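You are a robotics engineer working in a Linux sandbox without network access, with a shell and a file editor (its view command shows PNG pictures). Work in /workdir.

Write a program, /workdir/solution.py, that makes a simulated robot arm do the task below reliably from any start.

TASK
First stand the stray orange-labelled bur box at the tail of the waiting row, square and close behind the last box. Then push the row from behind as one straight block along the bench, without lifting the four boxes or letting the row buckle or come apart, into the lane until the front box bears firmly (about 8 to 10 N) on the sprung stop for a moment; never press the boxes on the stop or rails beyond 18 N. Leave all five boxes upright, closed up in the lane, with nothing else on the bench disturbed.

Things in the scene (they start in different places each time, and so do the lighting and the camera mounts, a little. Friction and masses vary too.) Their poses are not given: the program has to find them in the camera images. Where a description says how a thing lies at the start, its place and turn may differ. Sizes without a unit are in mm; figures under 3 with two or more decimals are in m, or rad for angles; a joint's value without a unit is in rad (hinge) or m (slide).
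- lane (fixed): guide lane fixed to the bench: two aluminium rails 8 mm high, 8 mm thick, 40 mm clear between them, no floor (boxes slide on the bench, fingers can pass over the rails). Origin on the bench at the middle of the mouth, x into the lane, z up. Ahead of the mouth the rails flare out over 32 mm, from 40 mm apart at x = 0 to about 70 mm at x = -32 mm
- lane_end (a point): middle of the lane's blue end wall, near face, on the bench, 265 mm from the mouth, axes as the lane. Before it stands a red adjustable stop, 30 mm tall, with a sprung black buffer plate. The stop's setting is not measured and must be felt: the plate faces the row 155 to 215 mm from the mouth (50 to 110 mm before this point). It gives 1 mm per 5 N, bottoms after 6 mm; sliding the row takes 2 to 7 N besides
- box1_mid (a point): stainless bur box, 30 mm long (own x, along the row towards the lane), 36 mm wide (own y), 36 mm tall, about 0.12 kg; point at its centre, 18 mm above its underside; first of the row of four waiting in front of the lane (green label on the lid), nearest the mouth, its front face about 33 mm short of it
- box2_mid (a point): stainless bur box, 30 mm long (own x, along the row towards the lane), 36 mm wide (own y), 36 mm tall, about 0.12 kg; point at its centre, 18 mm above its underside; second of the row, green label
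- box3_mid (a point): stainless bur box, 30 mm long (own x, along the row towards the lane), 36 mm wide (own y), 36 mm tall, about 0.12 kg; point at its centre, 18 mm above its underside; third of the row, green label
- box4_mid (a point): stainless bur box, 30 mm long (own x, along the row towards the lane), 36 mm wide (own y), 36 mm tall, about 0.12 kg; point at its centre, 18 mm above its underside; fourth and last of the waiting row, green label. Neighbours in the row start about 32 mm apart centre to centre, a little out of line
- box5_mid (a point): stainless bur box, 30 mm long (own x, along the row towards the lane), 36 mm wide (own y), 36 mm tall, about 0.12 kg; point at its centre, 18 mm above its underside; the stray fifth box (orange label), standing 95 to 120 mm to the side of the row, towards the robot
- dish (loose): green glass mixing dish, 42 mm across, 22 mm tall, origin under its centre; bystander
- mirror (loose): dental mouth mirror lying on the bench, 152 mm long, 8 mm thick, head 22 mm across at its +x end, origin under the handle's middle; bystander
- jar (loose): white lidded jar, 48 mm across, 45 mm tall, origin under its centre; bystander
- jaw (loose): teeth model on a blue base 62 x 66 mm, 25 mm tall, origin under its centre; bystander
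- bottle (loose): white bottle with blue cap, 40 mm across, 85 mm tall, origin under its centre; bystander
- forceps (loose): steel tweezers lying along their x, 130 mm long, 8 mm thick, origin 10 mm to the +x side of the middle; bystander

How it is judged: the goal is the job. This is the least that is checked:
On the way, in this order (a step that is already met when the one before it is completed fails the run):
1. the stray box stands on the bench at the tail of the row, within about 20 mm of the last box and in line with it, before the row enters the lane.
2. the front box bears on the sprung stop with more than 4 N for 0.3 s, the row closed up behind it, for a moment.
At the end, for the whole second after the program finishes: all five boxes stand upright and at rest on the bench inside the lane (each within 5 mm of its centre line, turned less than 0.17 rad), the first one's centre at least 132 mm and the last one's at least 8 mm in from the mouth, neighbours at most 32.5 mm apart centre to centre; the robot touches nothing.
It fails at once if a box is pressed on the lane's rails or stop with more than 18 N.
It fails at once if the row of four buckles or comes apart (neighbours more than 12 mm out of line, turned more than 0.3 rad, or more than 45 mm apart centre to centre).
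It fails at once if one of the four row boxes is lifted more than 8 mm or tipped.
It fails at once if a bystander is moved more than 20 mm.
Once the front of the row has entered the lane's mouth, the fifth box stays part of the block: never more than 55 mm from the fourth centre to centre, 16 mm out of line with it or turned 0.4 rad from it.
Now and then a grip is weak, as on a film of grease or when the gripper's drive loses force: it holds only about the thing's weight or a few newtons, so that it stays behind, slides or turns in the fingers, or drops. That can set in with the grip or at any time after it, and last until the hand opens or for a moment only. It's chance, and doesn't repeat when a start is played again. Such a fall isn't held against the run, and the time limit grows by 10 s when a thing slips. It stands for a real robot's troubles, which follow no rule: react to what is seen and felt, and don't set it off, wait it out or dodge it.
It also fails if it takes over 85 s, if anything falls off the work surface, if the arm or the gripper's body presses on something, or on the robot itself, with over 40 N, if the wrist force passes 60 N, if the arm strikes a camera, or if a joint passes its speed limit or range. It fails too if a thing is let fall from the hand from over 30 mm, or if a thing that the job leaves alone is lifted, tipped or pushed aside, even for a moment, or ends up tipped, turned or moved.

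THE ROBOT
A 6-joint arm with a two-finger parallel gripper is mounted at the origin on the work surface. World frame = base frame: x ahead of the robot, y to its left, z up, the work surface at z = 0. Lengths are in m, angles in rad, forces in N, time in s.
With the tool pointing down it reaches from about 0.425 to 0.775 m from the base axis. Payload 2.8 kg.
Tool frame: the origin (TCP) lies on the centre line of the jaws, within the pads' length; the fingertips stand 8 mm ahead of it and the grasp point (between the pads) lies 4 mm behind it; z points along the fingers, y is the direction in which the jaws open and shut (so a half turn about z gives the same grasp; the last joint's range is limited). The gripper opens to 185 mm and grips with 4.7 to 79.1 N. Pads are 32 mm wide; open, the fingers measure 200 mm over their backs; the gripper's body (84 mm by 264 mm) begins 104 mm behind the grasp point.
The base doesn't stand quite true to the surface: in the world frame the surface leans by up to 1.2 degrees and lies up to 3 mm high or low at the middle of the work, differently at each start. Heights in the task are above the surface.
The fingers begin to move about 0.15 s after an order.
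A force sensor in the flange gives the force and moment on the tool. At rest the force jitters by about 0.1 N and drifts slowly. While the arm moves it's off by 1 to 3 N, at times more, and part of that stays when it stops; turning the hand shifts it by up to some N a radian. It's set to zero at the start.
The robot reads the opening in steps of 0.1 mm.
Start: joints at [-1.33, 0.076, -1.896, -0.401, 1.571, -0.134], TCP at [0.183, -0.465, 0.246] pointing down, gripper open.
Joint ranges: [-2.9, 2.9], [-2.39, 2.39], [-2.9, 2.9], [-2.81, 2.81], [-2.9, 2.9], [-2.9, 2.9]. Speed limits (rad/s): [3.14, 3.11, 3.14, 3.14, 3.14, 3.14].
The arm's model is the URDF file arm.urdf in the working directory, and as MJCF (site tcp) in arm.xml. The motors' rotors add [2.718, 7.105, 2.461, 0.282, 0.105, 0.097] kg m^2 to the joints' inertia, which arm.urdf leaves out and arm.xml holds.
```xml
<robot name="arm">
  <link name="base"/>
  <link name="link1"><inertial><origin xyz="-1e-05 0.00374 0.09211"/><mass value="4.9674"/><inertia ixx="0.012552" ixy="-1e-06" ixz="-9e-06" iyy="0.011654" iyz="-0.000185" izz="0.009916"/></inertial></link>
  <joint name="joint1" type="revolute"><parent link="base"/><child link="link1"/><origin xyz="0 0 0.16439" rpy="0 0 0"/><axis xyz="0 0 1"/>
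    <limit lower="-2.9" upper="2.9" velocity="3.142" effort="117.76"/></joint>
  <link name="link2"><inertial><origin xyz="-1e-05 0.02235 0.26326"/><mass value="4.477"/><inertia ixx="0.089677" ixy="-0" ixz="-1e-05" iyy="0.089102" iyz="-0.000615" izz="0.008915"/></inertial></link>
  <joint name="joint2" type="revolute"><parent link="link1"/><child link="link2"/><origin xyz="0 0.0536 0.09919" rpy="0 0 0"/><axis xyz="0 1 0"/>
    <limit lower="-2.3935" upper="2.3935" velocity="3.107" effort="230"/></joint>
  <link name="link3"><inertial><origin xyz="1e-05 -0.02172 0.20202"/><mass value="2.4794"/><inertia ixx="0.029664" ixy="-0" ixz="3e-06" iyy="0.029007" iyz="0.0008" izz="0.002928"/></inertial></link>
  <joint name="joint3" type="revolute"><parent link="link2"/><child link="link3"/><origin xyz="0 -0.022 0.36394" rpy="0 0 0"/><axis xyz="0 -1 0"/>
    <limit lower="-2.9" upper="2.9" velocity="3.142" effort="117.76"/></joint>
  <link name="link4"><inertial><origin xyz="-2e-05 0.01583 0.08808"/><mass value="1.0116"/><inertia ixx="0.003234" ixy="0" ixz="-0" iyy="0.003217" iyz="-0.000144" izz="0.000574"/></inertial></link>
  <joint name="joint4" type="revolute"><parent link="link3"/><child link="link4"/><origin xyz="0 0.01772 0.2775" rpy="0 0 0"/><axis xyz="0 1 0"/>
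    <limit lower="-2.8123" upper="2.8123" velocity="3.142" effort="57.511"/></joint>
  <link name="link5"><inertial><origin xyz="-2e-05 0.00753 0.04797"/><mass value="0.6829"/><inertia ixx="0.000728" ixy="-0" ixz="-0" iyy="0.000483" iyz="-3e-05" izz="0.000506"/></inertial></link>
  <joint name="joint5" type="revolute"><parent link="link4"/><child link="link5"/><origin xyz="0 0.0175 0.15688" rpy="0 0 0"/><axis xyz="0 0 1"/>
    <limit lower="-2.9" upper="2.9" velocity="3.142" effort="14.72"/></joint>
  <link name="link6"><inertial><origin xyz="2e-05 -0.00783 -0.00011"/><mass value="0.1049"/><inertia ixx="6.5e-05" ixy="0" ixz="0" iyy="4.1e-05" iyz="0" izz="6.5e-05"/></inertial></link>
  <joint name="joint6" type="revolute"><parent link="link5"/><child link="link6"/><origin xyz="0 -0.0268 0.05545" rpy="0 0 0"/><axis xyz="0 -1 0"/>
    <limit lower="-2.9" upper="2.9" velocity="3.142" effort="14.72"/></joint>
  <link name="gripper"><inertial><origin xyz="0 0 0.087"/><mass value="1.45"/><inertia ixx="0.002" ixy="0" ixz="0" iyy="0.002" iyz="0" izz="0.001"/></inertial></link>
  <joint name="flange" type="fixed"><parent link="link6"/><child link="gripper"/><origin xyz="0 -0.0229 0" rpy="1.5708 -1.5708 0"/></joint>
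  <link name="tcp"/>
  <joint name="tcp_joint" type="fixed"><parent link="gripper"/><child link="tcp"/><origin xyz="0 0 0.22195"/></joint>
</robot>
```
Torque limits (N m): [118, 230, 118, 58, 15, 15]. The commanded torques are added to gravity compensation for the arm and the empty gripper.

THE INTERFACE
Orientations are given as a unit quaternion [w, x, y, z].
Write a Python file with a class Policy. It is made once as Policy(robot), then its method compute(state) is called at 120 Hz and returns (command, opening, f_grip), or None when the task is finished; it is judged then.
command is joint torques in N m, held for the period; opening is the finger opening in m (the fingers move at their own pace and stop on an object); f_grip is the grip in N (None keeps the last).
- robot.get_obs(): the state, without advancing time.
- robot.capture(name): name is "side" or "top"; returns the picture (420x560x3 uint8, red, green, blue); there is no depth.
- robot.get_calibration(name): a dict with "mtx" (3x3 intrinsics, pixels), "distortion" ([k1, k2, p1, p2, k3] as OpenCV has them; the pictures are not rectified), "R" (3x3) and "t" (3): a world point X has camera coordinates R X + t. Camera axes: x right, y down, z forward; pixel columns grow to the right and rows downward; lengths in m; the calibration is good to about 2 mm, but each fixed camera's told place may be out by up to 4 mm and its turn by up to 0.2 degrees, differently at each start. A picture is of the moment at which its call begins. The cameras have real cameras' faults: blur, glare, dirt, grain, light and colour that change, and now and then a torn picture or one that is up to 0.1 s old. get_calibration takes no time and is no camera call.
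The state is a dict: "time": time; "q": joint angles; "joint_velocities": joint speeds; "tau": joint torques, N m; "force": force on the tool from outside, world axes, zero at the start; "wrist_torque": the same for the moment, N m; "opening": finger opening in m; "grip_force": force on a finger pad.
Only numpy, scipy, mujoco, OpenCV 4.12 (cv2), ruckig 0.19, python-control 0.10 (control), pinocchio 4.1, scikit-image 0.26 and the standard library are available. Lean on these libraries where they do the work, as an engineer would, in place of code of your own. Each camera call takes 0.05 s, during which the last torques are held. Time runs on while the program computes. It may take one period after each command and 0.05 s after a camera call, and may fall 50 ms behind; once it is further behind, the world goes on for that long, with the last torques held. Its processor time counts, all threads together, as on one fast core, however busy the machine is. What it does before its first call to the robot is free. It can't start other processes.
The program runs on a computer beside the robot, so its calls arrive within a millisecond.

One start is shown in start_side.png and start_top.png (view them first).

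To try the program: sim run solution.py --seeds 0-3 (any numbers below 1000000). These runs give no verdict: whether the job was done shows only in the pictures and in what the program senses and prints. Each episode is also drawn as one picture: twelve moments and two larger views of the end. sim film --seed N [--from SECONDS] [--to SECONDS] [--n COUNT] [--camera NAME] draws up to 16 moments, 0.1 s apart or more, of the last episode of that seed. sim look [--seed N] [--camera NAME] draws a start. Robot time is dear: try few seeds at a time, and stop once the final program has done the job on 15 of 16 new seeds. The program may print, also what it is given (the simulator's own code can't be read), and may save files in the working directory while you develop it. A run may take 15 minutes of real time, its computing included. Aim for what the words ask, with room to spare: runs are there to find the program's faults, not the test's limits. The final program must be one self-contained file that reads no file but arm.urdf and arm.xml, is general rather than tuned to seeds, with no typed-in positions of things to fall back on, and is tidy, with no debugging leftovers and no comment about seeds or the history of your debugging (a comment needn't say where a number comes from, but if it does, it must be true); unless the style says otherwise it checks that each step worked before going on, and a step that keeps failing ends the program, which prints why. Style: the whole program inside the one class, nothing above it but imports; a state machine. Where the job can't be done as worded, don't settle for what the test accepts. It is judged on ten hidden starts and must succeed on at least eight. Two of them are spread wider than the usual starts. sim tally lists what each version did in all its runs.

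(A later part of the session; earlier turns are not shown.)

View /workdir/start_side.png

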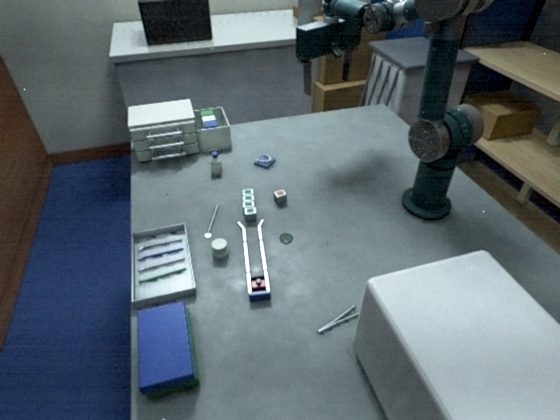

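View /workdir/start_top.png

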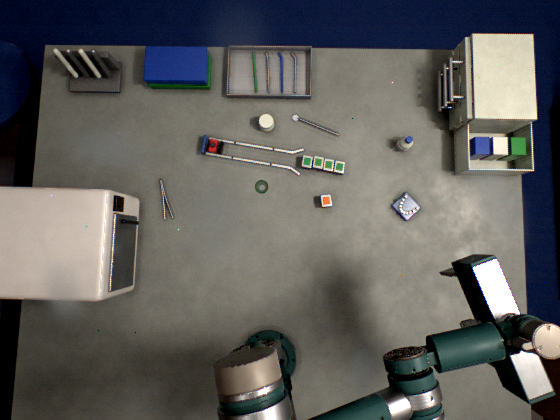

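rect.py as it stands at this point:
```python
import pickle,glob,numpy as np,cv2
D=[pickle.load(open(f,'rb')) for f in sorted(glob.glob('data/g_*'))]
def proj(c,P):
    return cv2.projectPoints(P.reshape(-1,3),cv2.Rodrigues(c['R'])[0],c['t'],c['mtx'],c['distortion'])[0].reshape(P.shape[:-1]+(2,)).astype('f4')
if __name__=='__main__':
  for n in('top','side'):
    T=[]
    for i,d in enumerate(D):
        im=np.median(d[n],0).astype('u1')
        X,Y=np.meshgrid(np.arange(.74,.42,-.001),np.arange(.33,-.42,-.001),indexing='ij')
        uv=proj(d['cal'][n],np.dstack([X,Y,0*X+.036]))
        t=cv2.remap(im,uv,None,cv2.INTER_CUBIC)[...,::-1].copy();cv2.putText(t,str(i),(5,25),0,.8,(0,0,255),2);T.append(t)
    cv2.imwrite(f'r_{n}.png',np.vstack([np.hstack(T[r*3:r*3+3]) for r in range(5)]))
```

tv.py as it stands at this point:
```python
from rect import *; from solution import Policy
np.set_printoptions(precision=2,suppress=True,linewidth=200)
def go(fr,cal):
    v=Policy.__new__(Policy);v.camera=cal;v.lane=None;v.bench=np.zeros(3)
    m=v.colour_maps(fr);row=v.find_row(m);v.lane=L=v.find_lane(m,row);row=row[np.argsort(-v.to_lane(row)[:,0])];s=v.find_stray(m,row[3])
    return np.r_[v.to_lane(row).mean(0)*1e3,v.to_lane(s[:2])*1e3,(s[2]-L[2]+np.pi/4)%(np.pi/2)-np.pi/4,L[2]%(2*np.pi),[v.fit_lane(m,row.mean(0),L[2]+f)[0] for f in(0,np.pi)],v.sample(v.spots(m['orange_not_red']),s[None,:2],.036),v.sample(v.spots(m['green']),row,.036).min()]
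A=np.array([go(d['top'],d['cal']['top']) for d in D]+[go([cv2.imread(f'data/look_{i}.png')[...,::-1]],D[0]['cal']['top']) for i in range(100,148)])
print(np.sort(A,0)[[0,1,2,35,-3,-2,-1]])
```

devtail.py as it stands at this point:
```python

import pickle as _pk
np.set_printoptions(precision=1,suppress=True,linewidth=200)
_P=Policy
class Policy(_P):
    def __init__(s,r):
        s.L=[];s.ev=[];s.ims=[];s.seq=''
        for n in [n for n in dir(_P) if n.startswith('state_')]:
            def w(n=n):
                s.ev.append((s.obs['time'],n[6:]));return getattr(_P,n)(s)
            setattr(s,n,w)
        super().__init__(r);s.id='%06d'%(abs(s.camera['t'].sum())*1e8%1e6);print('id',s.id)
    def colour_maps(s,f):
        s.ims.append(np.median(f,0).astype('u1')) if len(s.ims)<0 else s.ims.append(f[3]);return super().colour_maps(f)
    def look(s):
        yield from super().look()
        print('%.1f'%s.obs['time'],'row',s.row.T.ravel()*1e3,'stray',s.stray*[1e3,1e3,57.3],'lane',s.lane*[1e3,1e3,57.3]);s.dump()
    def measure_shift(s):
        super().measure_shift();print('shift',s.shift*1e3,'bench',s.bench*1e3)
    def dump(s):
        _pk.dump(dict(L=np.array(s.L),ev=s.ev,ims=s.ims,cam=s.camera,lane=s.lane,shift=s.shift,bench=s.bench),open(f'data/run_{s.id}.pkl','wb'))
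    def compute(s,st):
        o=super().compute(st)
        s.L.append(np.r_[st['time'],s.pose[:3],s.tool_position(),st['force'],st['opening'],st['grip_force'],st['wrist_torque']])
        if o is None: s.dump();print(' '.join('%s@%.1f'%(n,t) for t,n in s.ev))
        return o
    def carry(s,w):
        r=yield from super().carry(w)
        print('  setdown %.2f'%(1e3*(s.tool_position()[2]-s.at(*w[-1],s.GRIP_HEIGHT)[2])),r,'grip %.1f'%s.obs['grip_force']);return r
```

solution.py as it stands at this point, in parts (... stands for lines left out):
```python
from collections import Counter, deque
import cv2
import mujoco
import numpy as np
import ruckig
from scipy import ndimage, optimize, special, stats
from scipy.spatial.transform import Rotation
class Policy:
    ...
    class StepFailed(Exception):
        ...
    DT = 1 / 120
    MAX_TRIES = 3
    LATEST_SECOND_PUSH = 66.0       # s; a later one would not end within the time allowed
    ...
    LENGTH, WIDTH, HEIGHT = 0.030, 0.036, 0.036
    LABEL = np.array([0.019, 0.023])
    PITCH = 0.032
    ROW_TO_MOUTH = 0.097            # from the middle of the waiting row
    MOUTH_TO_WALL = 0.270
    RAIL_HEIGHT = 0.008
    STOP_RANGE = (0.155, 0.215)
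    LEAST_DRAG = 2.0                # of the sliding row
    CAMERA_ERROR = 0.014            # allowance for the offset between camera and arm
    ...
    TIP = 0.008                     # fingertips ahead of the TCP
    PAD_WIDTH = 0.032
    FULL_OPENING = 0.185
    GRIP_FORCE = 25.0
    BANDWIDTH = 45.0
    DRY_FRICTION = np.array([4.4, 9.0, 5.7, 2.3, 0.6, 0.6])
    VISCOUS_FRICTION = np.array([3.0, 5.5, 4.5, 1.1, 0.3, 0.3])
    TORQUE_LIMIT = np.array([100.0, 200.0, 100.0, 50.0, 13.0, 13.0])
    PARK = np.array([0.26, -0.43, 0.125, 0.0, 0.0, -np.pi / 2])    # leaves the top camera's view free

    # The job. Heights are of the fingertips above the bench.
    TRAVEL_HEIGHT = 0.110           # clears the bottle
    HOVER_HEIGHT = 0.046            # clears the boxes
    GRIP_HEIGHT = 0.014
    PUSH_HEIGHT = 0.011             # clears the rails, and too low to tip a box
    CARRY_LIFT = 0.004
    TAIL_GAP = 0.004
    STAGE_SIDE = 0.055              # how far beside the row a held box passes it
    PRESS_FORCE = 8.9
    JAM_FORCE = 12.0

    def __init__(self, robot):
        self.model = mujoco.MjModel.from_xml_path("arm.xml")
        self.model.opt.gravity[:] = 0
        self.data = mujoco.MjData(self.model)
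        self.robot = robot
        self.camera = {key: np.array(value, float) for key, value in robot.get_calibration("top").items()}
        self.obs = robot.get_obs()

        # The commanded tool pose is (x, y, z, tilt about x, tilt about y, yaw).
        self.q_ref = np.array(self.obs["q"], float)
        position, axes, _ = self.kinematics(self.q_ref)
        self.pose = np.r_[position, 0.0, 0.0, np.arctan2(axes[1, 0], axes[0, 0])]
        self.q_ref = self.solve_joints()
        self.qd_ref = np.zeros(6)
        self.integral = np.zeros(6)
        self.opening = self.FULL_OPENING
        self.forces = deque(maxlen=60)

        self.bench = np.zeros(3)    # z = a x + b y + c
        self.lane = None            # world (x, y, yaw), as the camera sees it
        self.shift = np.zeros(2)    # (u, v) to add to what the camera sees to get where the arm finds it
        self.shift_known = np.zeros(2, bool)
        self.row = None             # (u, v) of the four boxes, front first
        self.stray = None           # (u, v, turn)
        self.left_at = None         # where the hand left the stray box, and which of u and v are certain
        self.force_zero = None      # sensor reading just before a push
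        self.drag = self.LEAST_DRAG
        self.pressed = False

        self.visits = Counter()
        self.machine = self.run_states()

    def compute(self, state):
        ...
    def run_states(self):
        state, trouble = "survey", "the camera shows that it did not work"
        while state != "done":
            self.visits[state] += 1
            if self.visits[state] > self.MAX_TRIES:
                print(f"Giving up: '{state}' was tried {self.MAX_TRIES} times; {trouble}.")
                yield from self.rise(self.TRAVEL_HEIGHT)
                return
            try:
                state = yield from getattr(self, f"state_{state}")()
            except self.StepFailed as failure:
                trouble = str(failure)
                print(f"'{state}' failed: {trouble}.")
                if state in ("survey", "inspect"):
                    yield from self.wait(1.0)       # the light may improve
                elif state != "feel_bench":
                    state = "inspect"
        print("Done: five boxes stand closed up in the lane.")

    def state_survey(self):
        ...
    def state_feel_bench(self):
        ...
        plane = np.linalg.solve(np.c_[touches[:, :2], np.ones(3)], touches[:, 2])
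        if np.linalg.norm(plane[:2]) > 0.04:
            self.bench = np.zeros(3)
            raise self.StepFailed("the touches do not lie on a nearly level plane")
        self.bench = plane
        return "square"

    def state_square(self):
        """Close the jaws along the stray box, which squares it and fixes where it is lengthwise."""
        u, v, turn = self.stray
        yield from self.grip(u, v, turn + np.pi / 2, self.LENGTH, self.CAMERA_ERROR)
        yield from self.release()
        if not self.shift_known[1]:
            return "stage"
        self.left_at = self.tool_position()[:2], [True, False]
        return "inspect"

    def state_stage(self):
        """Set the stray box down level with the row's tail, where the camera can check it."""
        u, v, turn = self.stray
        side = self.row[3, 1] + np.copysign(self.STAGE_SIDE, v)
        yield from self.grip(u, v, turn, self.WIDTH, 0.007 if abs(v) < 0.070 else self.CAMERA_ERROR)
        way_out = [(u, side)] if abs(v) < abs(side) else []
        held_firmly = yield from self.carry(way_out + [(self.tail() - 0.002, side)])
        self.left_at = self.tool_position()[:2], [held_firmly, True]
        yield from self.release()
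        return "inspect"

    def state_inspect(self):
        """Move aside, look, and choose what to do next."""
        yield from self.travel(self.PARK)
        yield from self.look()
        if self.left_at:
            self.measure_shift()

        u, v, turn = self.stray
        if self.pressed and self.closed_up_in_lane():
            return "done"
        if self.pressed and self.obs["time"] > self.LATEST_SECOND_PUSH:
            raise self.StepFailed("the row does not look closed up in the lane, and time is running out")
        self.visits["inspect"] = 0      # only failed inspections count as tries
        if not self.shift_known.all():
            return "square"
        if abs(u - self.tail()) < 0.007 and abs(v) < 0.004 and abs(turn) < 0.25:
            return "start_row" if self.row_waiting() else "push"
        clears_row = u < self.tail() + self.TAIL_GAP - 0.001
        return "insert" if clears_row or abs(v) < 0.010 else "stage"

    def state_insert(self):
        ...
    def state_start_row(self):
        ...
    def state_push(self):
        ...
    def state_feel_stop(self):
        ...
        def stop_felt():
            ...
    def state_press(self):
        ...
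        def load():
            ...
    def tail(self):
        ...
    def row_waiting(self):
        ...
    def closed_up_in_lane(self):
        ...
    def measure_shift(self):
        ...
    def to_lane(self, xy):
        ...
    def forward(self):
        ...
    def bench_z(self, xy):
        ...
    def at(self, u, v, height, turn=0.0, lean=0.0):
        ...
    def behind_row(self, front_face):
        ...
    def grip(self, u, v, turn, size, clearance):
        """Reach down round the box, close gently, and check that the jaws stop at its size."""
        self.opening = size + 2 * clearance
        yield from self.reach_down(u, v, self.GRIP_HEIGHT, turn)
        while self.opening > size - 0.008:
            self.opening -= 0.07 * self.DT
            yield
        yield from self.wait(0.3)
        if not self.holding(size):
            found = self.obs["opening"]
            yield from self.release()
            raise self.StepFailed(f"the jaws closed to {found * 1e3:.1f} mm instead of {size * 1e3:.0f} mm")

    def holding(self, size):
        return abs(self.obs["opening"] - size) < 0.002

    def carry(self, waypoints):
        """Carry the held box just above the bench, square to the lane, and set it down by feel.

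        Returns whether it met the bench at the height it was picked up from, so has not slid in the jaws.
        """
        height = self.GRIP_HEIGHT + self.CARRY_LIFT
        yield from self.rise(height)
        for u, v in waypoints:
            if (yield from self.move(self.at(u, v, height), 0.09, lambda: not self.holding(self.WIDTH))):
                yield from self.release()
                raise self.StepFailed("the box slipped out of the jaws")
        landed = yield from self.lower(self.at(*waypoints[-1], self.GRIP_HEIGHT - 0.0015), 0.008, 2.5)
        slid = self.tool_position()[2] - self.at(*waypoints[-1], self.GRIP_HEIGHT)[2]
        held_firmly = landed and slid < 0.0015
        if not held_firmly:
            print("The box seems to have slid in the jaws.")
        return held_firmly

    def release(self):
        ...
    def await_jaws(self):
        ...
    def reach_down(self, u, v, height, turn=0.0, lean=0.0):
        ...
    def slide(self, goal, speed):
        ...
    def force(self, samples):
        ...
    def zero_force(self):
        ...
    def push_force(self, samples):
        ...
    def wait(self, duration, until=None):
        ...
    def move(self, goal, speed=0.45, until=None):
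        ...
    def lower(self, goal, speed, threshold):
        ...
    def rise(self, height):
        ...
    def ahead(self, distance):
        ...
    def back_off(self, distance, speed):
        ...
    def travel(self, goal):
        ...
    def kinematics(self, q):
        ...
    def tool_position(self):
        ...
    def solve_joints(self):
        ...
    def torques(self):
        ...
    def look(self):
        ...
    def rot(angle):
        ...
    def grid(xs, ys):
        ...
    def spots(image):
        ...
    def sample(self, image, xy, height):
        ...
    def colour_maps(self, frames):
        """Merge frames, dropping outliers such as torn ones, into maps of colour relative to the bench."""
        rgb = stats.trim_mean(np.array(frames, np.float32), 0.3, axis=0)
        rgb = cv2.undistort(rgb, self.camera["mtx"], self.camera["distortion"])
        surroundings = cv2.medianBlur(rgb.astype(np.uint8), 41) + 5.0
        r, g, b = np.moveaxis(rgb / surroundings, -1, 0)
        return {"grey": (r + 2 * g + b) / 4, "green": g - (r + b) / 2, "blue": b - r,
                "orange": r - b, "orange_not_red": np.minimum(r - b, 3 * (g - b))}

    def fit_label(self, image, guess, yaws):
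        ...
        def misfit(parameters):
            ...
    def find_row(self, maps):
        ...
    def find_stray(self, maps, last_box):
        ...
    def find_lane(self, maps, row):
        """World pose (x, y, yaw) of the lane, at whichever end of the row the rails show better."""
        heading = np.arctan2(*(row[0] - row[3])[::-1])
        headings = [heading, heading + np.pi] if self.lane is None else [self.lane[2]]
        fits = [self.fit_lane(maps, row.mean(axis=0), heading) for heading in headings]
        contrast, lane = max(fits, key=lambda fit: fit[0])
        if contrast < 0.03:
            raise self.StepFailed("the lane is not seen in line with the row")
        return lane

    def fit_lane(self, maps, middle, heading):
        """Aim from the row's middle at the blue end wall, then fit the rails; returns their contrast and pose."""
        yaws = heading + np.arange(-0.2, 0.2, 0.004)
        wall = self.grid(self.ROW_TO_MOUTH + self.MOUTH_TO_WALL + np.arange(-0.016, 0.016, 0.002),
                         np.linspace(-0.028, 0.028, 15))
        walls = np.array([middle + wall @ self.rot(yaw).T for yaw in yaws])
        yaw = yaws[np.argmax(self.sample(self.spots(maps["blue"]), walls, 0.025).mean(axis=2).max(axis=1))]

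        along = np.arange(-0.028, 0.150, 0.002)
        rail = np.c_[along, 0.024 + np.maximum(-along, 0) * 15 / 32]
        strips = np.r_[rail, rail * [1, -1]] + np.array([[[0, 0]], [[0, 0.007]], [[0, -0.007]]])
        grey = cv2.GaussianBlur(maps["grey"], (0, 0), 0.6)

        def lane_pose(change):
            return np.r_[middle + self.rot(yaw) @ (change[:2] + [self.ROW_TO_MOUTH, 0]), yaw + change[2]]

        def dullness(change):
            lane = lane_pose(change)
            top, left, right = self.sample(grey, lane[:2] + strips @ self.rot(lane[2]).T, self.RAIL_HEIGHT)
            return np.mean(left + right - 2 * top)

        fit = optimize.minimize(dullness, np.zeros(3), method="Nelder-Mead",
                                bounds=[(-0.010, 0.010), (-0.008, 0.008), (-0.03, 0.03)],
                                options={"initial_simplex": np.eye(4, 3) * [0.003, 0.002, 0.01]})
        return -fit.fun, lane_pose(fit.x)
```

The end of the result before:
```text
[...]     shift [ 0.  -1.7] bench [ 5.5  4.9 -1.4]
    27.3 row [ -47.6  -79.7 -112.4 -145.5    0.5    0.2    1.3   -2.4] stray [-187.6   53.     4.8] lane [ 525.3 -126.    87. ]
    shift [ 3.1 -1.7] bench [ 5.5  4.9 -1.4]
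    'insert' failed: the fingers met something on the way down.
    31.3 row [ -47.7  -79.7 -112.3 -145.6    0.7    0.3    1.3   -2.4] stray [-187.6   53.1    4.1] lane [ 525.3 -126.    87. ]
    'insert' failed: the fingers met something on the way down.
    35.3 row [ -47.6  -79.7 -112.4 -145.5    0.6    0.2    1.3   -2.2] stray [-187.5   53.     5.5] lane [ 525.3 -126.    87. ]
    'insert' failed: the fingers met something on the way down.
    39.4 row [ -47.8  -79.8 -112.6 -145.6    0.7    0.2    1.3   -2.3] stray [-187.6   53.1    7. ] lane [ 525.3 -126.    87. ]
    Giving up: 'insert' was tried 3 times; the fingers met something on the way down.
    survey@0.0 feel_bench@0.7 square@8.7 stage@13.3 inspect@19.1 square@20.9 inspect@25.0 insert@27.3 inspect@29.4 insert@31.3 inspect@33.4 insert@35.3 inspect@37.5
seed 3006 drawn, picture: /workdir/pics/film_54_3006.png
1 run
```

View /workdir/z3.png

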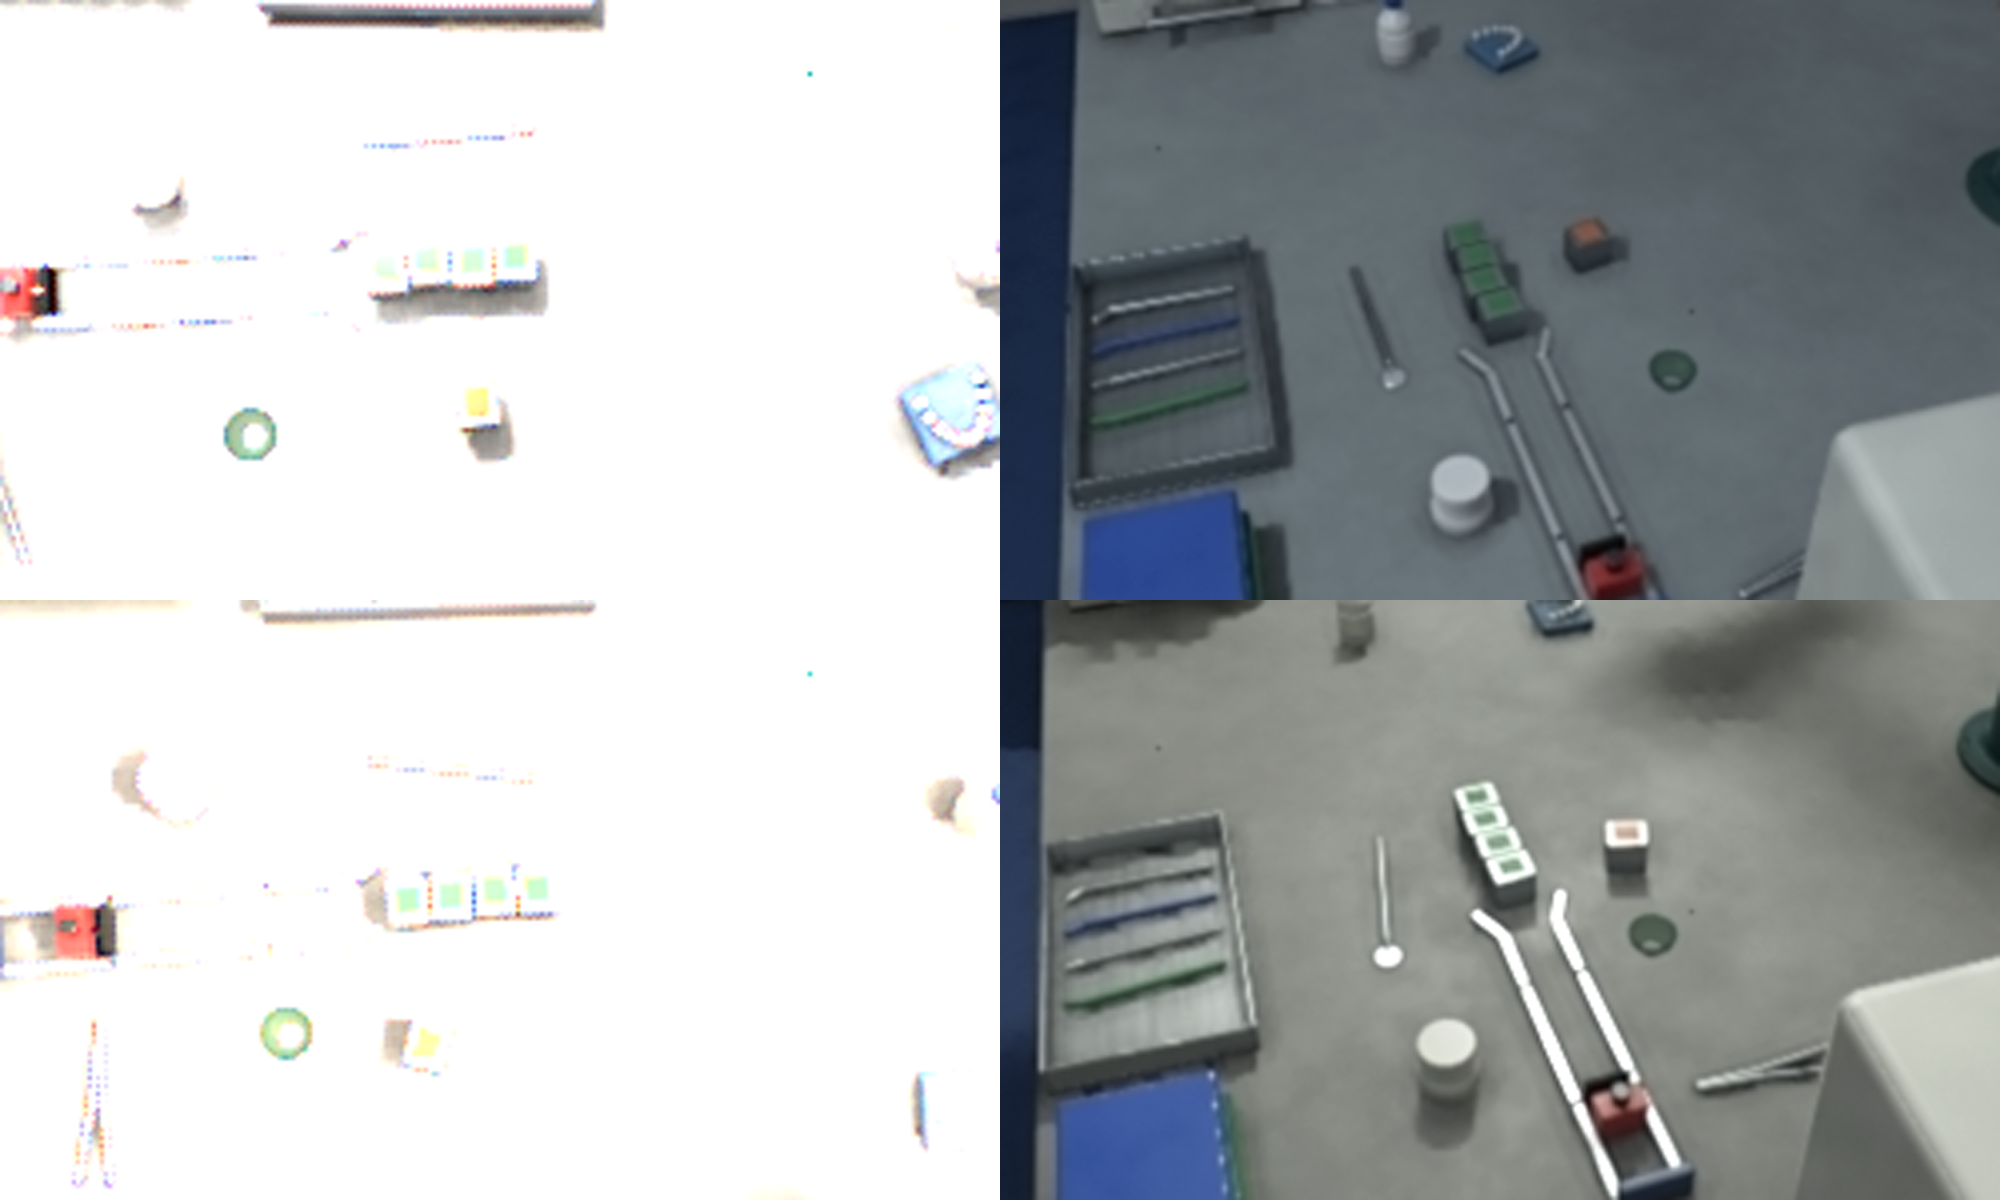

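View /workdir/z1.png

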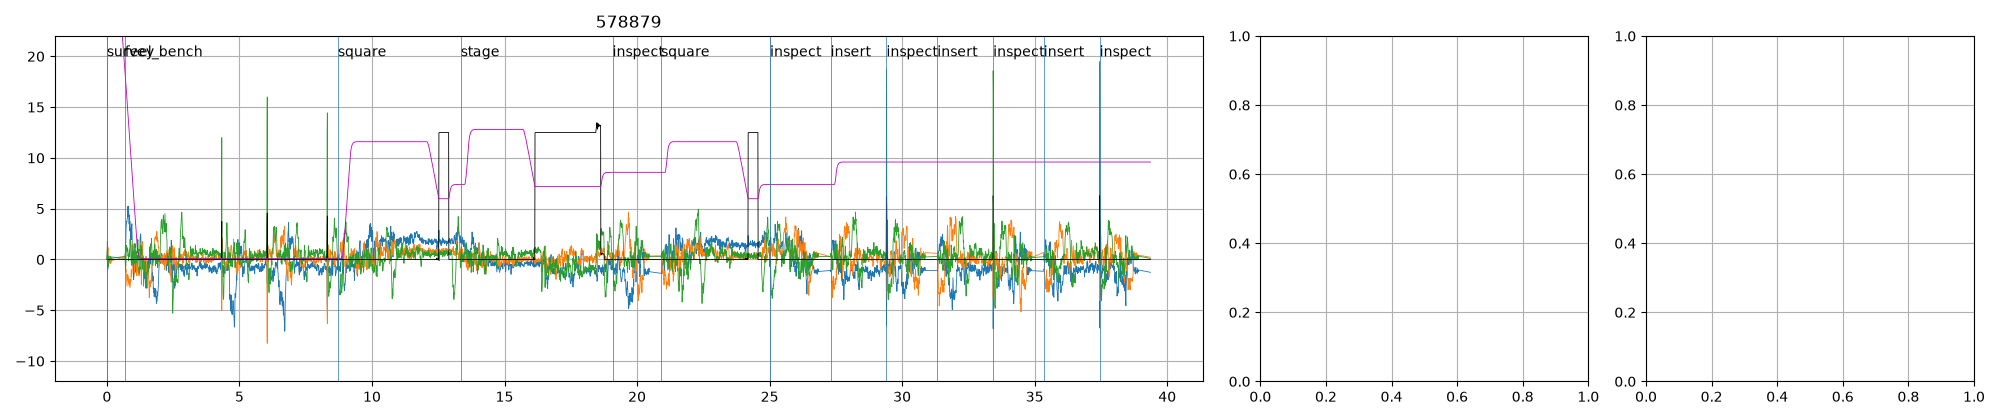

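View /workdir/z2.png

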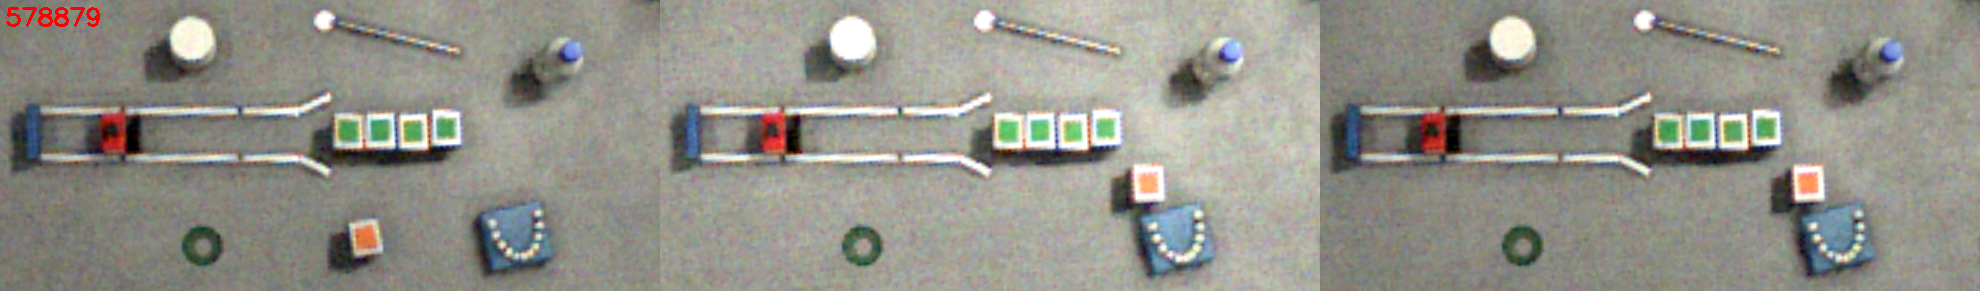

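```bash
cd /workdir; for s in $(seq 148 330); do f=$(sim look --seed $s --camera top | cut -d' ' -f2); mv $f data/look_$s.png; done
cat > t2.py <<'E'
from rect import *; from solution import Policy
np.set_printoptions(precision=1,suppress=True,linewidth=200)
def go(fr,cal):
    v=Policy.__new__(Policy);v.camera=cal;v.lane=None;v.bench=np.zeros(3)
    try:
        m=v.colour_maps(fr);row=v.find_row(m);v.lane=L=v.find_lane(m,row);row=row[np.argsort(-v.to_lane(row)[:,0])];s=v.find_stray(m,row[3])
    except v.StepFailed as e:return str(e)
    r=v.to_lane(row)
    return np.r_[r.T.ravel()*1e3,(v.to_lane(s[:2])-r.mean(0))*1e3,57.3*((s[2]-L[2]+np.pi/4)%(np.pi/2)-np.pi/4),57.3*(L[2]%(2*np.pi))]
for i,d in enumerate(D):
    for n in('top','side'):print(i,n[0],go(d[n],d['cal'][n]))
I={i:cv2.imread(f'data/look_{i}.png') for i in range(100,331)}
for i,im in I.items():
    r=go([im[...,::-1]],D[0]['cal']['top'])
    if isinstance(r,str) or not(90<r[9]<125 and 75<r[11]<105):print(i,r)
k=sorted(I,key=lambda i:-I[i][130:220,250:370].mean())[:16];print(k)
cv2.imwrite('z1.png',np.vstack([np.hstack([cv2.resize(I[i][110:250,150:390],None,fx=2,fy=2) for i in k[r*4:r*4+4]]) for r in range(4)]))
a=np.median(D[-2]['top'],0).astype(int);print(a[165,242:286].T)
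E
python t2.py
```

View /workdir/z1.png

```text
0 t [ -49.8  -82.7 -114.7 -147.3    0.    -0.4    1.6    1.3   44.6  102.8   17.5   91.5]
0 s [ -65.3  -90.3 -115.9 -143.1  -14.5  -12.6   -9.5   -7.8  -50.5  -99.   -19.7  275. ]
1 t [ -48.8  -81.2 -113.8 -146.3   -2.2    0.2   -0.9   -1.3    1.8  114.    -8.3   81.7]
1 s [ -52.5  -81.8 -113.8 -139.6   -1.7    0.2   -0.3   -0.3    3.5  112.8   -6.    82.2]
2 t [ -49.5  -82.  -115.4 -147.5    0.2    1.5    1.    -1.6  -32.6  108.8    6.    80.4]
2 s [ -55.   -81.5 -113.8 -133.6    0.4    1.     0.2   -1.4  -30.9  108.3   -3.7   80.3]
3 t [ -48.7  -81.5 -113.4 -146.     1.2    0.7   -1.6   -2.2  -18.3  105.4   24.3   98.8]
3 s [ -59.7  -89.4 -118.5 -146.3   -0.4   -1.2   -3.8   -4.4  -20.8  106.5  -31.3   98.1]
4 t [ -47.1  -79.5 -111.7 -144.2    0.3    1.     1.3   -3.5   41.5  108.    -1.9   81.6]
4 s [ -60.6  -84.8 -117.1 -144.2    0.6    1.3    1.6   -2.4   39.3  107.3  -17.2   81.8]
5 t [ -49.7  -81.6 -114.5 -147.2   -0.8    0.5    2.     1.2  -19.3  111.7    6.9   85.6]
5 s [ -52.6  -81.9 -113.6 -142.5   -1.2    0.3    1.5    0.3  -19.6  111.8   31.1   85.9]
6 t [ -48.5  -81.4 -114.2 -146.3   -2.3   -0.7    0.6    1.3  -29.4  109.   -21.    84.5]
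6 s [ -55.2  -83.2 -113.6 -136.1   -2.8   -1.    -0.2    0.3  -27.5  109.1  -13.2   84.7]
7 t [ -46.6  -79.1 -112.1 -144.1   -1.1   -2.3    0.9   -0.6  -30.2  103.7  -22.2   95.2]
7 s [ -55.8  -83.9 -117.4 -143.5   -0.3   -1.7    0.8   -0.4  -31.9  105.4   -9.9   95.5]
8 t [ -48.1  -81.3 -113.3 -145.8    1.    -1.3    2.1   -2.5   26.1  113.7   17.2   95. ]
8 s [ -54.7  -83.  -115.2 -140.9    0.7   -0.8    1.1   -0.5   24.1  113.8  -27.4   95.4]
9 t [ -46.4  -79.2 -111.7 -144.4   -2.7   -1.3   -3.     1.1  -24.5  107.7   -1.7   80.8]
9 s [ -59.5  -87.9 -119.5 -143.6   -3.3   -2.1   -3.1   -0.5  -24.2  107.6   -8.3   80.9]
10 t [ -51.   -82.6 -115.4 -148.1    0.2    1.1    1.4   -2.6   33.9  102.2    1.3   83.2]
10 s [ -54.3  -83.6 -113.8 -139.8    0.4    1.1    0.9   -2.3   30.4  102.8  -15.9   83. ]
11 t [ -48.3  -80.3 -113.5 -145.2    1.5   -2.6    0.    -1.    41.8  114.7  -19.5   83.7]
11 s [ -49.3  -80.7 -114.1 -144.7    2.6   -1.4    1.2   -0.    43.6  113.9  -20.    83.9]
12 t [ -49.6  -81.8 -115.2 -148.2   -0.2   -2.1    1.     1.1   26.7  114.1   10.6   85.2]
12 s [ -53.6  -84.2 -117.7 -145.7    0.2   -1.4    1.2    1.6   25.3  114.2   -7.3   85.4]
13 t [ -48.6  -80.1 -112.7 -146.     1.1    1.4   -2.9    0.3   38.1  106.2   11.6   81. ]
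13 s [ -54.   -79.  -112.1 -139.6    2.4    2.6   -1.5    0.2   35.6  105.4  -10.5   80.9]
14 t [ -48.3  -80.8 -113.1 -145.6    1.5    1.3   -0.4    3.    37.1  106.5    7.5   97.1]
14 s [ -51.9  -84.  -117.4 -145.1    3.8    3.8    2.1    4.7   37.6  105.4  -28.5   96.8]
15 t [ -48.1  -80.5 -113.2 -145.7    1.6   -0.3   -2.6   -0.8   11.1  111.4   -4.4   89.5]
15 s [ -51.6  -85.7 -117.7 -144.9    2.2    0.6   -0.8    0.7   10.9  111.9  -25.4   90. ]
16 t [ -48.7  -80.7 -114.2 -145.6    1.4   -1.4    0.2    2.7   -7.   112.7   18.8   96.1]
16 s [ -58.4  -85.2 -117.8 -141.7   -0.1   -2.8   -0.8    1.7   -8.4  114.3  -28.8   96.3]
17 t [ -49.7  -81.7 -114.8 -147.2    1.    -2.9   -0.2    1.8   34.4  107.4    8.3   84.4]
17 s [ -53.9  -83.1 -114.8 -141.7    0.5   -2.3   -0.1    1.4   34.6  106.8  -13.7   84.2]
18 t [ -49.3  -81.8 -115.4 -147.8    2.3    0.3    1.4    1.9  -28.4  104.5  -14.2   83.9]
18 s [ -52.6  -81.5 -114.  -139.     2.     0.3    1.2    1.8  -29.9  105.4  -14.5   83.8]
19 t [ -49.1  -81.5 -114.  -146.6    2.5    2.1   -2.    -0.4   44.1  112.8   -9.9   99.4]
19 s [ -55.9  -86.6 -118.2 -143.3    3.2    2.9   -0.4    0.7   43.2  113.1  -22.5   99.1]
20 t [ -48.1  -80.4 -113.1 -145.     0.7    0.1    1.1   -3.   -35.3  104.9   -8.9   95.3]
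20 s [ -52.8  -80.5 -114.3 -139.3    2.6    3.2    1.2   -1.6  -36.5  105.   -27.1   95.4]
21 t [ -49.4  -81.6 -114.1 -147.     1.     2.7   -1.3    3.3   37.4  104.8  -12.2   92.3]
21 s [ -60.1  -83.4 -115.6 -135.7    1.     1.6   -0.6    1.7   37.   105.5  -15.5   92.3]
22 t [ -50.1  -82.2 -115.3 -147.7    2.3   -2.5    2.     1.1   -3.1   98.2    6.3   82.3]
22 s a label is too unclear to measure
23 t a label is too unclear to measure
23 s [ -52.2  -83.8 -115.1 -142.3    1.3   -2.9    0.2   -0.8  -14.   107.7  -23.5   94.3]
24 t the lane is not seen in line with the row
24 s [ -55.6  -84.  -119.4 -147.3   -0.5   -1.1   -2.8   -1.6   41.6  111.8  -23.3   92.6]
239 a label is too unclear to measure
[239, 243, 297, 105, 231, 295, 118, 323, 267, 247, 116, 126, 168, 318, 224, 201]
[[255 255 243 242 243 242 246 255 255 255 255 255 222 220 227 226 226 255 255 255 145 255 255 255 222 220 222 219 220 255 255 255 255 255 209 200 205 203 207 255 255 255 207 226]
 [255 255 255 255 255 255 255 255 255 255 255 255 255 255 255 255 255 255 255 255 153 255 255 255 255 255 255 255 255 255 255 255 255 255 255 255 255 255 255 255 255 255 198 213]
 [255 255 240 242 242 242 255 255 255 215 255 255 255 232 227 227 222 230 255 255 255 255 255 230 216 223 223 222 242 255 255 166 255 255 255 209 210 209 205 210 255 255 240 196]]
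```

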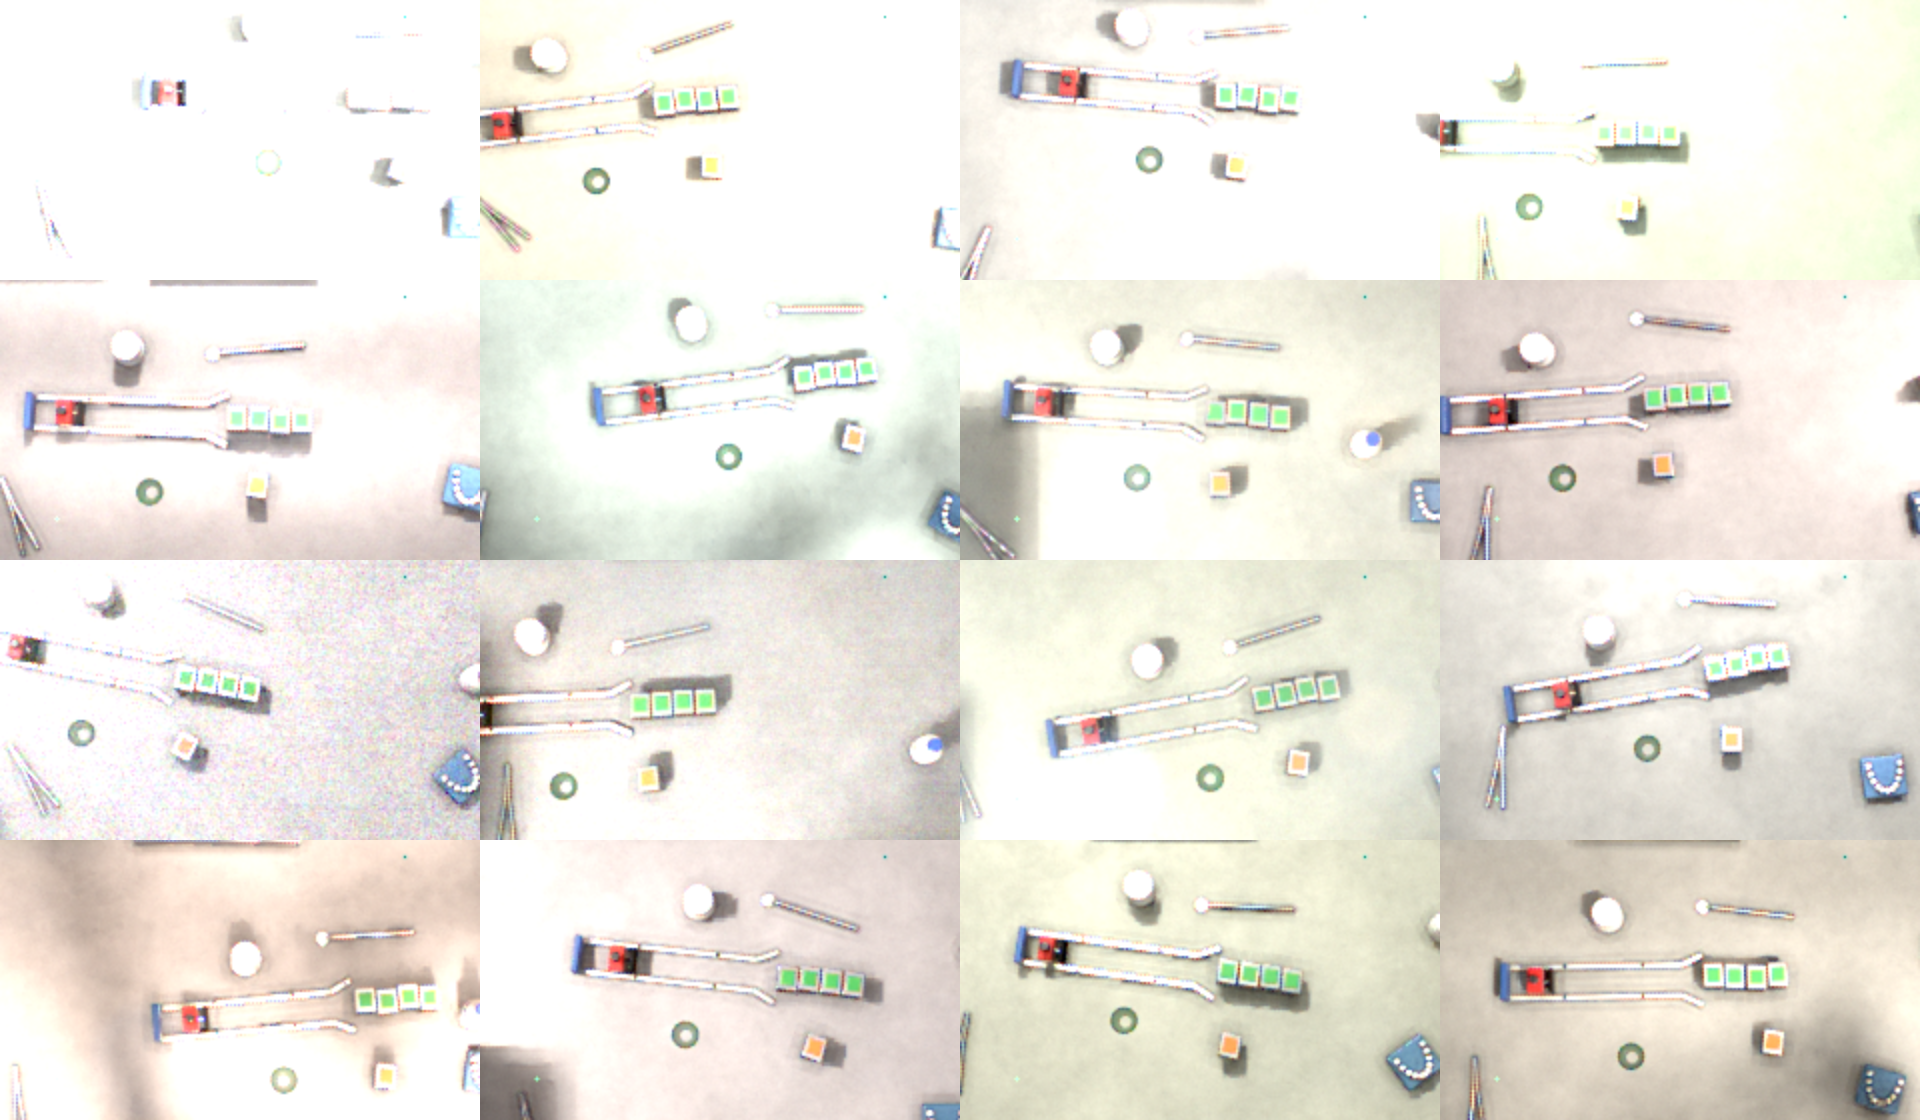

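```bash
cd /workdir; cat > ed5.py <<'E'
s=open('solution.py').read()
def R(a,b):
    global s
    assert s.count(a)==1,(s.count(a),a);s=s.replace(a,b)
def B(a,z,b):
    global s
    i=s.index(a);j=s.index(z,i);s=s[:i]+b+s[j:]
# vision
R('''        return {"grey": (r + 2 * g + b) / 4, "green": g - (r + b) / 2, "blue": b - r,
''','''        green = np.maximum(g - np.maximum(r, b), 0)     # blind to the red and blue fringes of bright edges
        return {"grey": (r + 2 * g + b) / 4, "green": green, "blue": b - r, "red": np.maximum(r - np.maximum(g, b), 0),
''')
R("at whichever end of the row the rails show better.","at whichever end of the row it shows better.")
R('''        contrast, lane = max(fits, key=lambda fit: fit[0])
        if contrast < 0.03:''','''        evidence, lane = max(fits, key=lambda fit: fit[0])
        if evidence < 0.04:''')
B('''        """Aim from the row's middle''',"        along = np.arange(-0.028",'''        """Aim from the row's middle at the blue end wall, then fit the rails unless glare hides them.

        Returns how clearly the stop, wall and rails show, and the pose.
        """
        def best_bar(colour, yaw, near, far, half_width):
            bars = self.grid(self.ROW_TO_MOUTH + np.arange(near, far, 0.002), np.linspace(-1, 1, 15) * half_width)
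            return self.sample(colour, middle + bars @ self.rot(yaw).T, 0.025).mean(axis=1).max()

        blue = self.spots(maps["blue"])
        wall, yaw = max((best_bar(blue, aim, self.MOUTH_TO_WALL - 0.016, self.MOUTH_TO_WALL + 0.016, 0.028), aim)
                        for aim in heading + np.arange(-0.2, 0.2, 0.004))
        stop = best_bar(self.spots(maps["red"]), yaw, self.STOP_RANGE[0], self.MOUTH_TO_WALL, 0.018)

''')
R("        return -fit.fun, lane_pose(fit.x)\n","        rails = -fit.fun\n        return min(stop, wall) + max(rails, 0), lane_pose(fit.x if rails > 0.08 else np.zeros(3))\n")
R("yield from self.wait(1.0)       # the light may improve","yield from self.wait(1.0 if self.pressed else 4.0)      # the light may improve")
# handling
R("    GRIP_HEIGHT = 0.014\n","    LOW_GRIP = 0.020                # clears the teeth model's base\n    HIGH_GRIP = 0.027               # clears its teeth too\n")
R("STAGE_SIDE = 0.055              # how far beside the row a held box passes it","STAGE_SIDE = 0.047              # how far beside the row the box waits to go in\n    ROOMY_SIDE = 0.075              # how far beside it the wide open jaws fit round the box")
R("        self.drag = self.LEAST_DRAG\n","        self.grip_height = self.LOW_GRIP\n        self.drag = self.LEAST_DRAG\n")
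B("    def state_square","    def state_inspect",'''    def state_square(self):
        """Close the jaws along the stray box, which squares it and fixes where it is lengthwise."""
        u, v, turn = self.stray
        yield from self.grip(u, v, turn + np.pi / 2, self.LENGTH, self.CAMERA_ERROR)
        if abs(v) < self.ROOMY_SIDE:
            self.stray = np.array([u, np.copysign(self.ROOMY_SIDE, v), 0.0])
            yield from self.carry([self.stray[:2]], np.pi / 2)
        yield from self.release()
        return "stage"

    def state_stage(self):
        """Set the stray box down level with the row's tail, where the camera can check it."""
        u, v, turn = self.stray
        yield from self.grip(u, v, turn, self.WIDTH, self.CAMERA_ERROR)
        side = self.row[3, 1] + np.copysign(self.STAGE_SIDE, v)
        held_firmly = yield from self.carry([(self.tail() - 0.003, side)])
        self.left_at = self.tool_position()[:2], [held_firmly, True]
        yield from self.release()
        return "inspect"

    def state_draw_back(self):
        """Bring a box that slipped or fell short level with the tail, gripping lengthwise to miss the row."""
        u, v, turn = self.stray
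        clearance = 0.006 if self.shift_known[0] else self.CAMERA_ERROR
        yield from self.grip(u, v, turn + np.pi / 2, self.LENGTH, clearance)
        yield from self.carry([(self.tail() - 0.002, v)], np.pi / 2)
        self.left_at = self.tool_position()[:2], [True, False]
        yield from self.release()
        return "inspect"

''')
R('''        if not self.shift_known.all():
            return "square"
''','''        if not self.shift_known.all():
            return "draw_back" if self.shift_known[1] else "square"
''')
R('''abs(v) < 0.010 else "stage"''','''abs(v) < 0.025 else "draw_back"''')
R('''        yield from self.reach_down(u, v, self.GRIP_HEIGHT, turn)
''','''        try:
            yield from self.reach_down(u, v, self.grip_height, turn)
        except self.StepFailed:
            self.grip_height = self.HIGH_GRIP
            raise
''')
R("def carry(self, waypoints):","def carry(self, waypoints, turn=0.0):")
R("        height = self.GRIP_HEIGHT + self.CARRY_LIFT\n","        size, height = self.obs[\"opening\"], self.grip_height + self.CARRY_LIFT\n")
R("self.at(u, v, height), 0.09, lambda: not self.holding(self.WIDTH)","self.at(u, v, height, turn), 0.09, lambda: not self.holding(size)")
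R("self.GRIP_HEIGHT - 0.0015)","self.grip_height - 0.0015, turn)")
R("self.GRIP_HEIGHT)[2]","self.grip_height)[2]")
open('solution.py','w').write(s)
E
python ed5.py; sed -i "s/for n in('top','side'):print/for n in('top',):print/; /^a=np.median/d" t2.py; python t2.py; python tv.py
sed -i 's/def carry(s,w)/def carry(s,w,*a)/; s/super().carry(w)/super().carry(w,*a)/; s/s.GRIP_HEIGHT/s.grip_height/' devtail.py
python - <<'E'
from solution import *
import glob,pickle
np.set_printoptions(precision=1,suppress=True,linewidth=200)
p=Policy.__new__(Policy);p.visits=Counter();p.left_at=None;p.pressed=True;p.obs={'time':70};p.stray=np.zeros(3);p.row=np.zeros((4,2))
p.travel=p.look=p.wait=p.rise=lambda *a:iter([None])
def s():
    yield
    return 'inspect'
p.state_survey=s
print(len(list(zip(range(99),p.run_states()))))
for f in glob.glob('data/run_*'):
    d=pickle.load(open(f,'rb'));p.camera=d['cam'];p.bench=d['bench'];p.lane=d['lane']
    print(np.diff(np.sort(p.to_lane(p.find_row(p.colour_maps(d['ims'][-1:])))[:,0]))*1e3,end=' ')
E
```

```text
0 t [ -49.7  -82.5 -114.7 -147.2    0.    -0.4    1.6    1.3   44.5  102.8   17.5   91.5]
1 t [ -49.5  -82.  -114.6 -146.9   -2.2    0.2   -0.8   -1.1    1.8  114.    -8.3   81.8]
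2 t [ -49.4  -82.1 -115.4 -147.6    0.3    1.6    0.9   -1.6  -32.5  108.8    6.    80.4]
3 t [ -48.9  -81.5 -113.1 -145.7    1.2    1.    -1.8   -2.1  -18.4  105.3   24.4   98.8]
4 t [ -46.9  -79.5 -111.7 -143.8    0.6    1.1    1.3   -3.4   41.3  107.9   -2.    81.6]
5 t [ -49.9  -81.6 -114.4 -147.3   -0.7    0.6    2.     1.2  -19.3  111.6    7.1   85.5]
6 t [ -48.6  -81.4 -114.3 -146.1   -2.5   -0.9    0.3    1.2  -29.3  109.2  -21.    84.5]
7 t [ -47.   -78.8 -112.1 -144.2   -1.2   -2.1    0.9   -0.5  -30.2  103.7  -22.2   95.2]
8 t [ -48.2  -81.  -113.  -145.9    1.2   -1.3    2.1   -2.6   26.   113.7   17.2   95. ]
9 t [ -45.7  -79.5 -111.5 -144.7   -2.4   -1.    -2.9    1.1  -24.5  107.6   -1.7   80.8]
10 t [ -50.8  -82.6 -115.6 -147.8    0.2    1.3    1.6   -2.5   33.7  102.     1.3   83.2]
11 t [ -48.5  -80.4 -113.4 -145.5    1.3   -2.8   -0.1   -1.1   42.   114.9  -19.5   83.7]
12 t [ -49.6  -82.1 -115.  -148.3   -0.3   -2.3    0.9    1.1   26.8  114.2   10.6   85.2]
13 t [ -48.5  -80.1 -112.9 -145.8    0.9    1.3   -3.4    0.7   38.   106.3   11.6   81. ]
14 t [ -48.   -80.7 -113.4 -145.5    1.7    1.5   -0.6    3.    37.   106.4    7.5   97.1]
15 t [ -48.8  -81.6 -113.4 -146.5    1.7   -0.3   -2.5   -0.7   10.7  111.3   -4.4   89.5]
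16 t [ -48.9  -81.2 -114.4 -146.1    1.6   -1.8    0.2    2.3   -7.1  112.8   18.9   96. ]
17 t [ -49.6  -81.6 -114.7 -147.1    1.2   -2.8   -0.2    1.8   34.3  107.3    8.3   84.4]
18 t [ -49.2  -81.8 -115.3 -148.2    2.1   -0.2    1.1    1.8  -28.4  104.8  -14.1   83.9]
19 t [ -49.1  -81.  -113.7 -146.8    1.7    2.    -1.6   -0.9   43.9  113.    -9.9   99.4]
20 t [ -48.   -80.6 -113.1 -145.3    0.7    0.2    1.1   -3.   -35.2  104.9   -8.9   95.3]
21 t [ -48.6  -81.5 -114.4 -146.8    1.     2.5   -1.5    2.9   37.3  105.   -12.2   92.3]
22 t [ -50.4  -82.3 -115.  -147.3    2.2   -2.4    1.9    1.3   -3.2   98.2    6.3   82.3]
23 t a label is too unclear to measure
24 t [ -48.3  -80.6 -113.7 -145.5    0.9   -0.2   -1.2    0.5   43.   109.6  -24.2   93.2]
239 a label is too unclear to measure
[239, 243, 297, 105, 231, 295, 118, 323, 267, 247, 116, 126, 168, 318, 224, 201]
'inspect' failed: the row does not look closed up in the lane, and time is running out.
'inspect' failed: the row does not look closed up in the lane, and time is running out.
'inspect' failed: the row does not look closed up in the lane, and time is running out.
Giving up: 'inspect' was tried 3 times; the row does not look closed up in the lane, and time is running out.
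11
[29.9 30.  30. ] [29.9 30.3 30. ] [29.7 29.9 30.1] [30.4 29.8 29.9] [29.9 30.1 30.3] [30.1 29.9 30.4] [29.6 30.2 29.6] [29.8 30.2 30. ] [32.9 32.5 32.4] 
Traceback (most recent call last):
  File "/workdir/tv.py", line 7, in <module>
    A=np.array([go(d['top'],d['cal']['top']) for d in D]+[go([cv2.imread(f'data/look_{i}.png')[...,::-1]],D[0]['cal']['top']) for i in range(100,148)])
                ~~^^^^^^^^^^^^^^^^^^^^^^^^^^
  File "/workdir/tv.py", line 5, in go
    m=v.colour_maps(fr);row=v.find_row(m);v.lane=L=v.find_lane(m,row);row=row[np.argsort(-v.to_lane(row)[:,0])];s=v.find_stray(m,row[3])
                            ~~~~~~~~~~^^^
  File "/workdir/solution.py", line 573, in find_row
    return np.array([self.fit_label(maps["green"], xy, [yaw])[:2] for xy in row])
                     ~~~~~~~~~~~~~~^^^^^^^^^^^^^^^^^^^^^^^^^^
  File "/workdir/solution.py", line 555, in fit_label
    raise self.StepFailed("a label is too unclear to measure")
solution.Policy.StepFailed: a label is too unclear to measure
```

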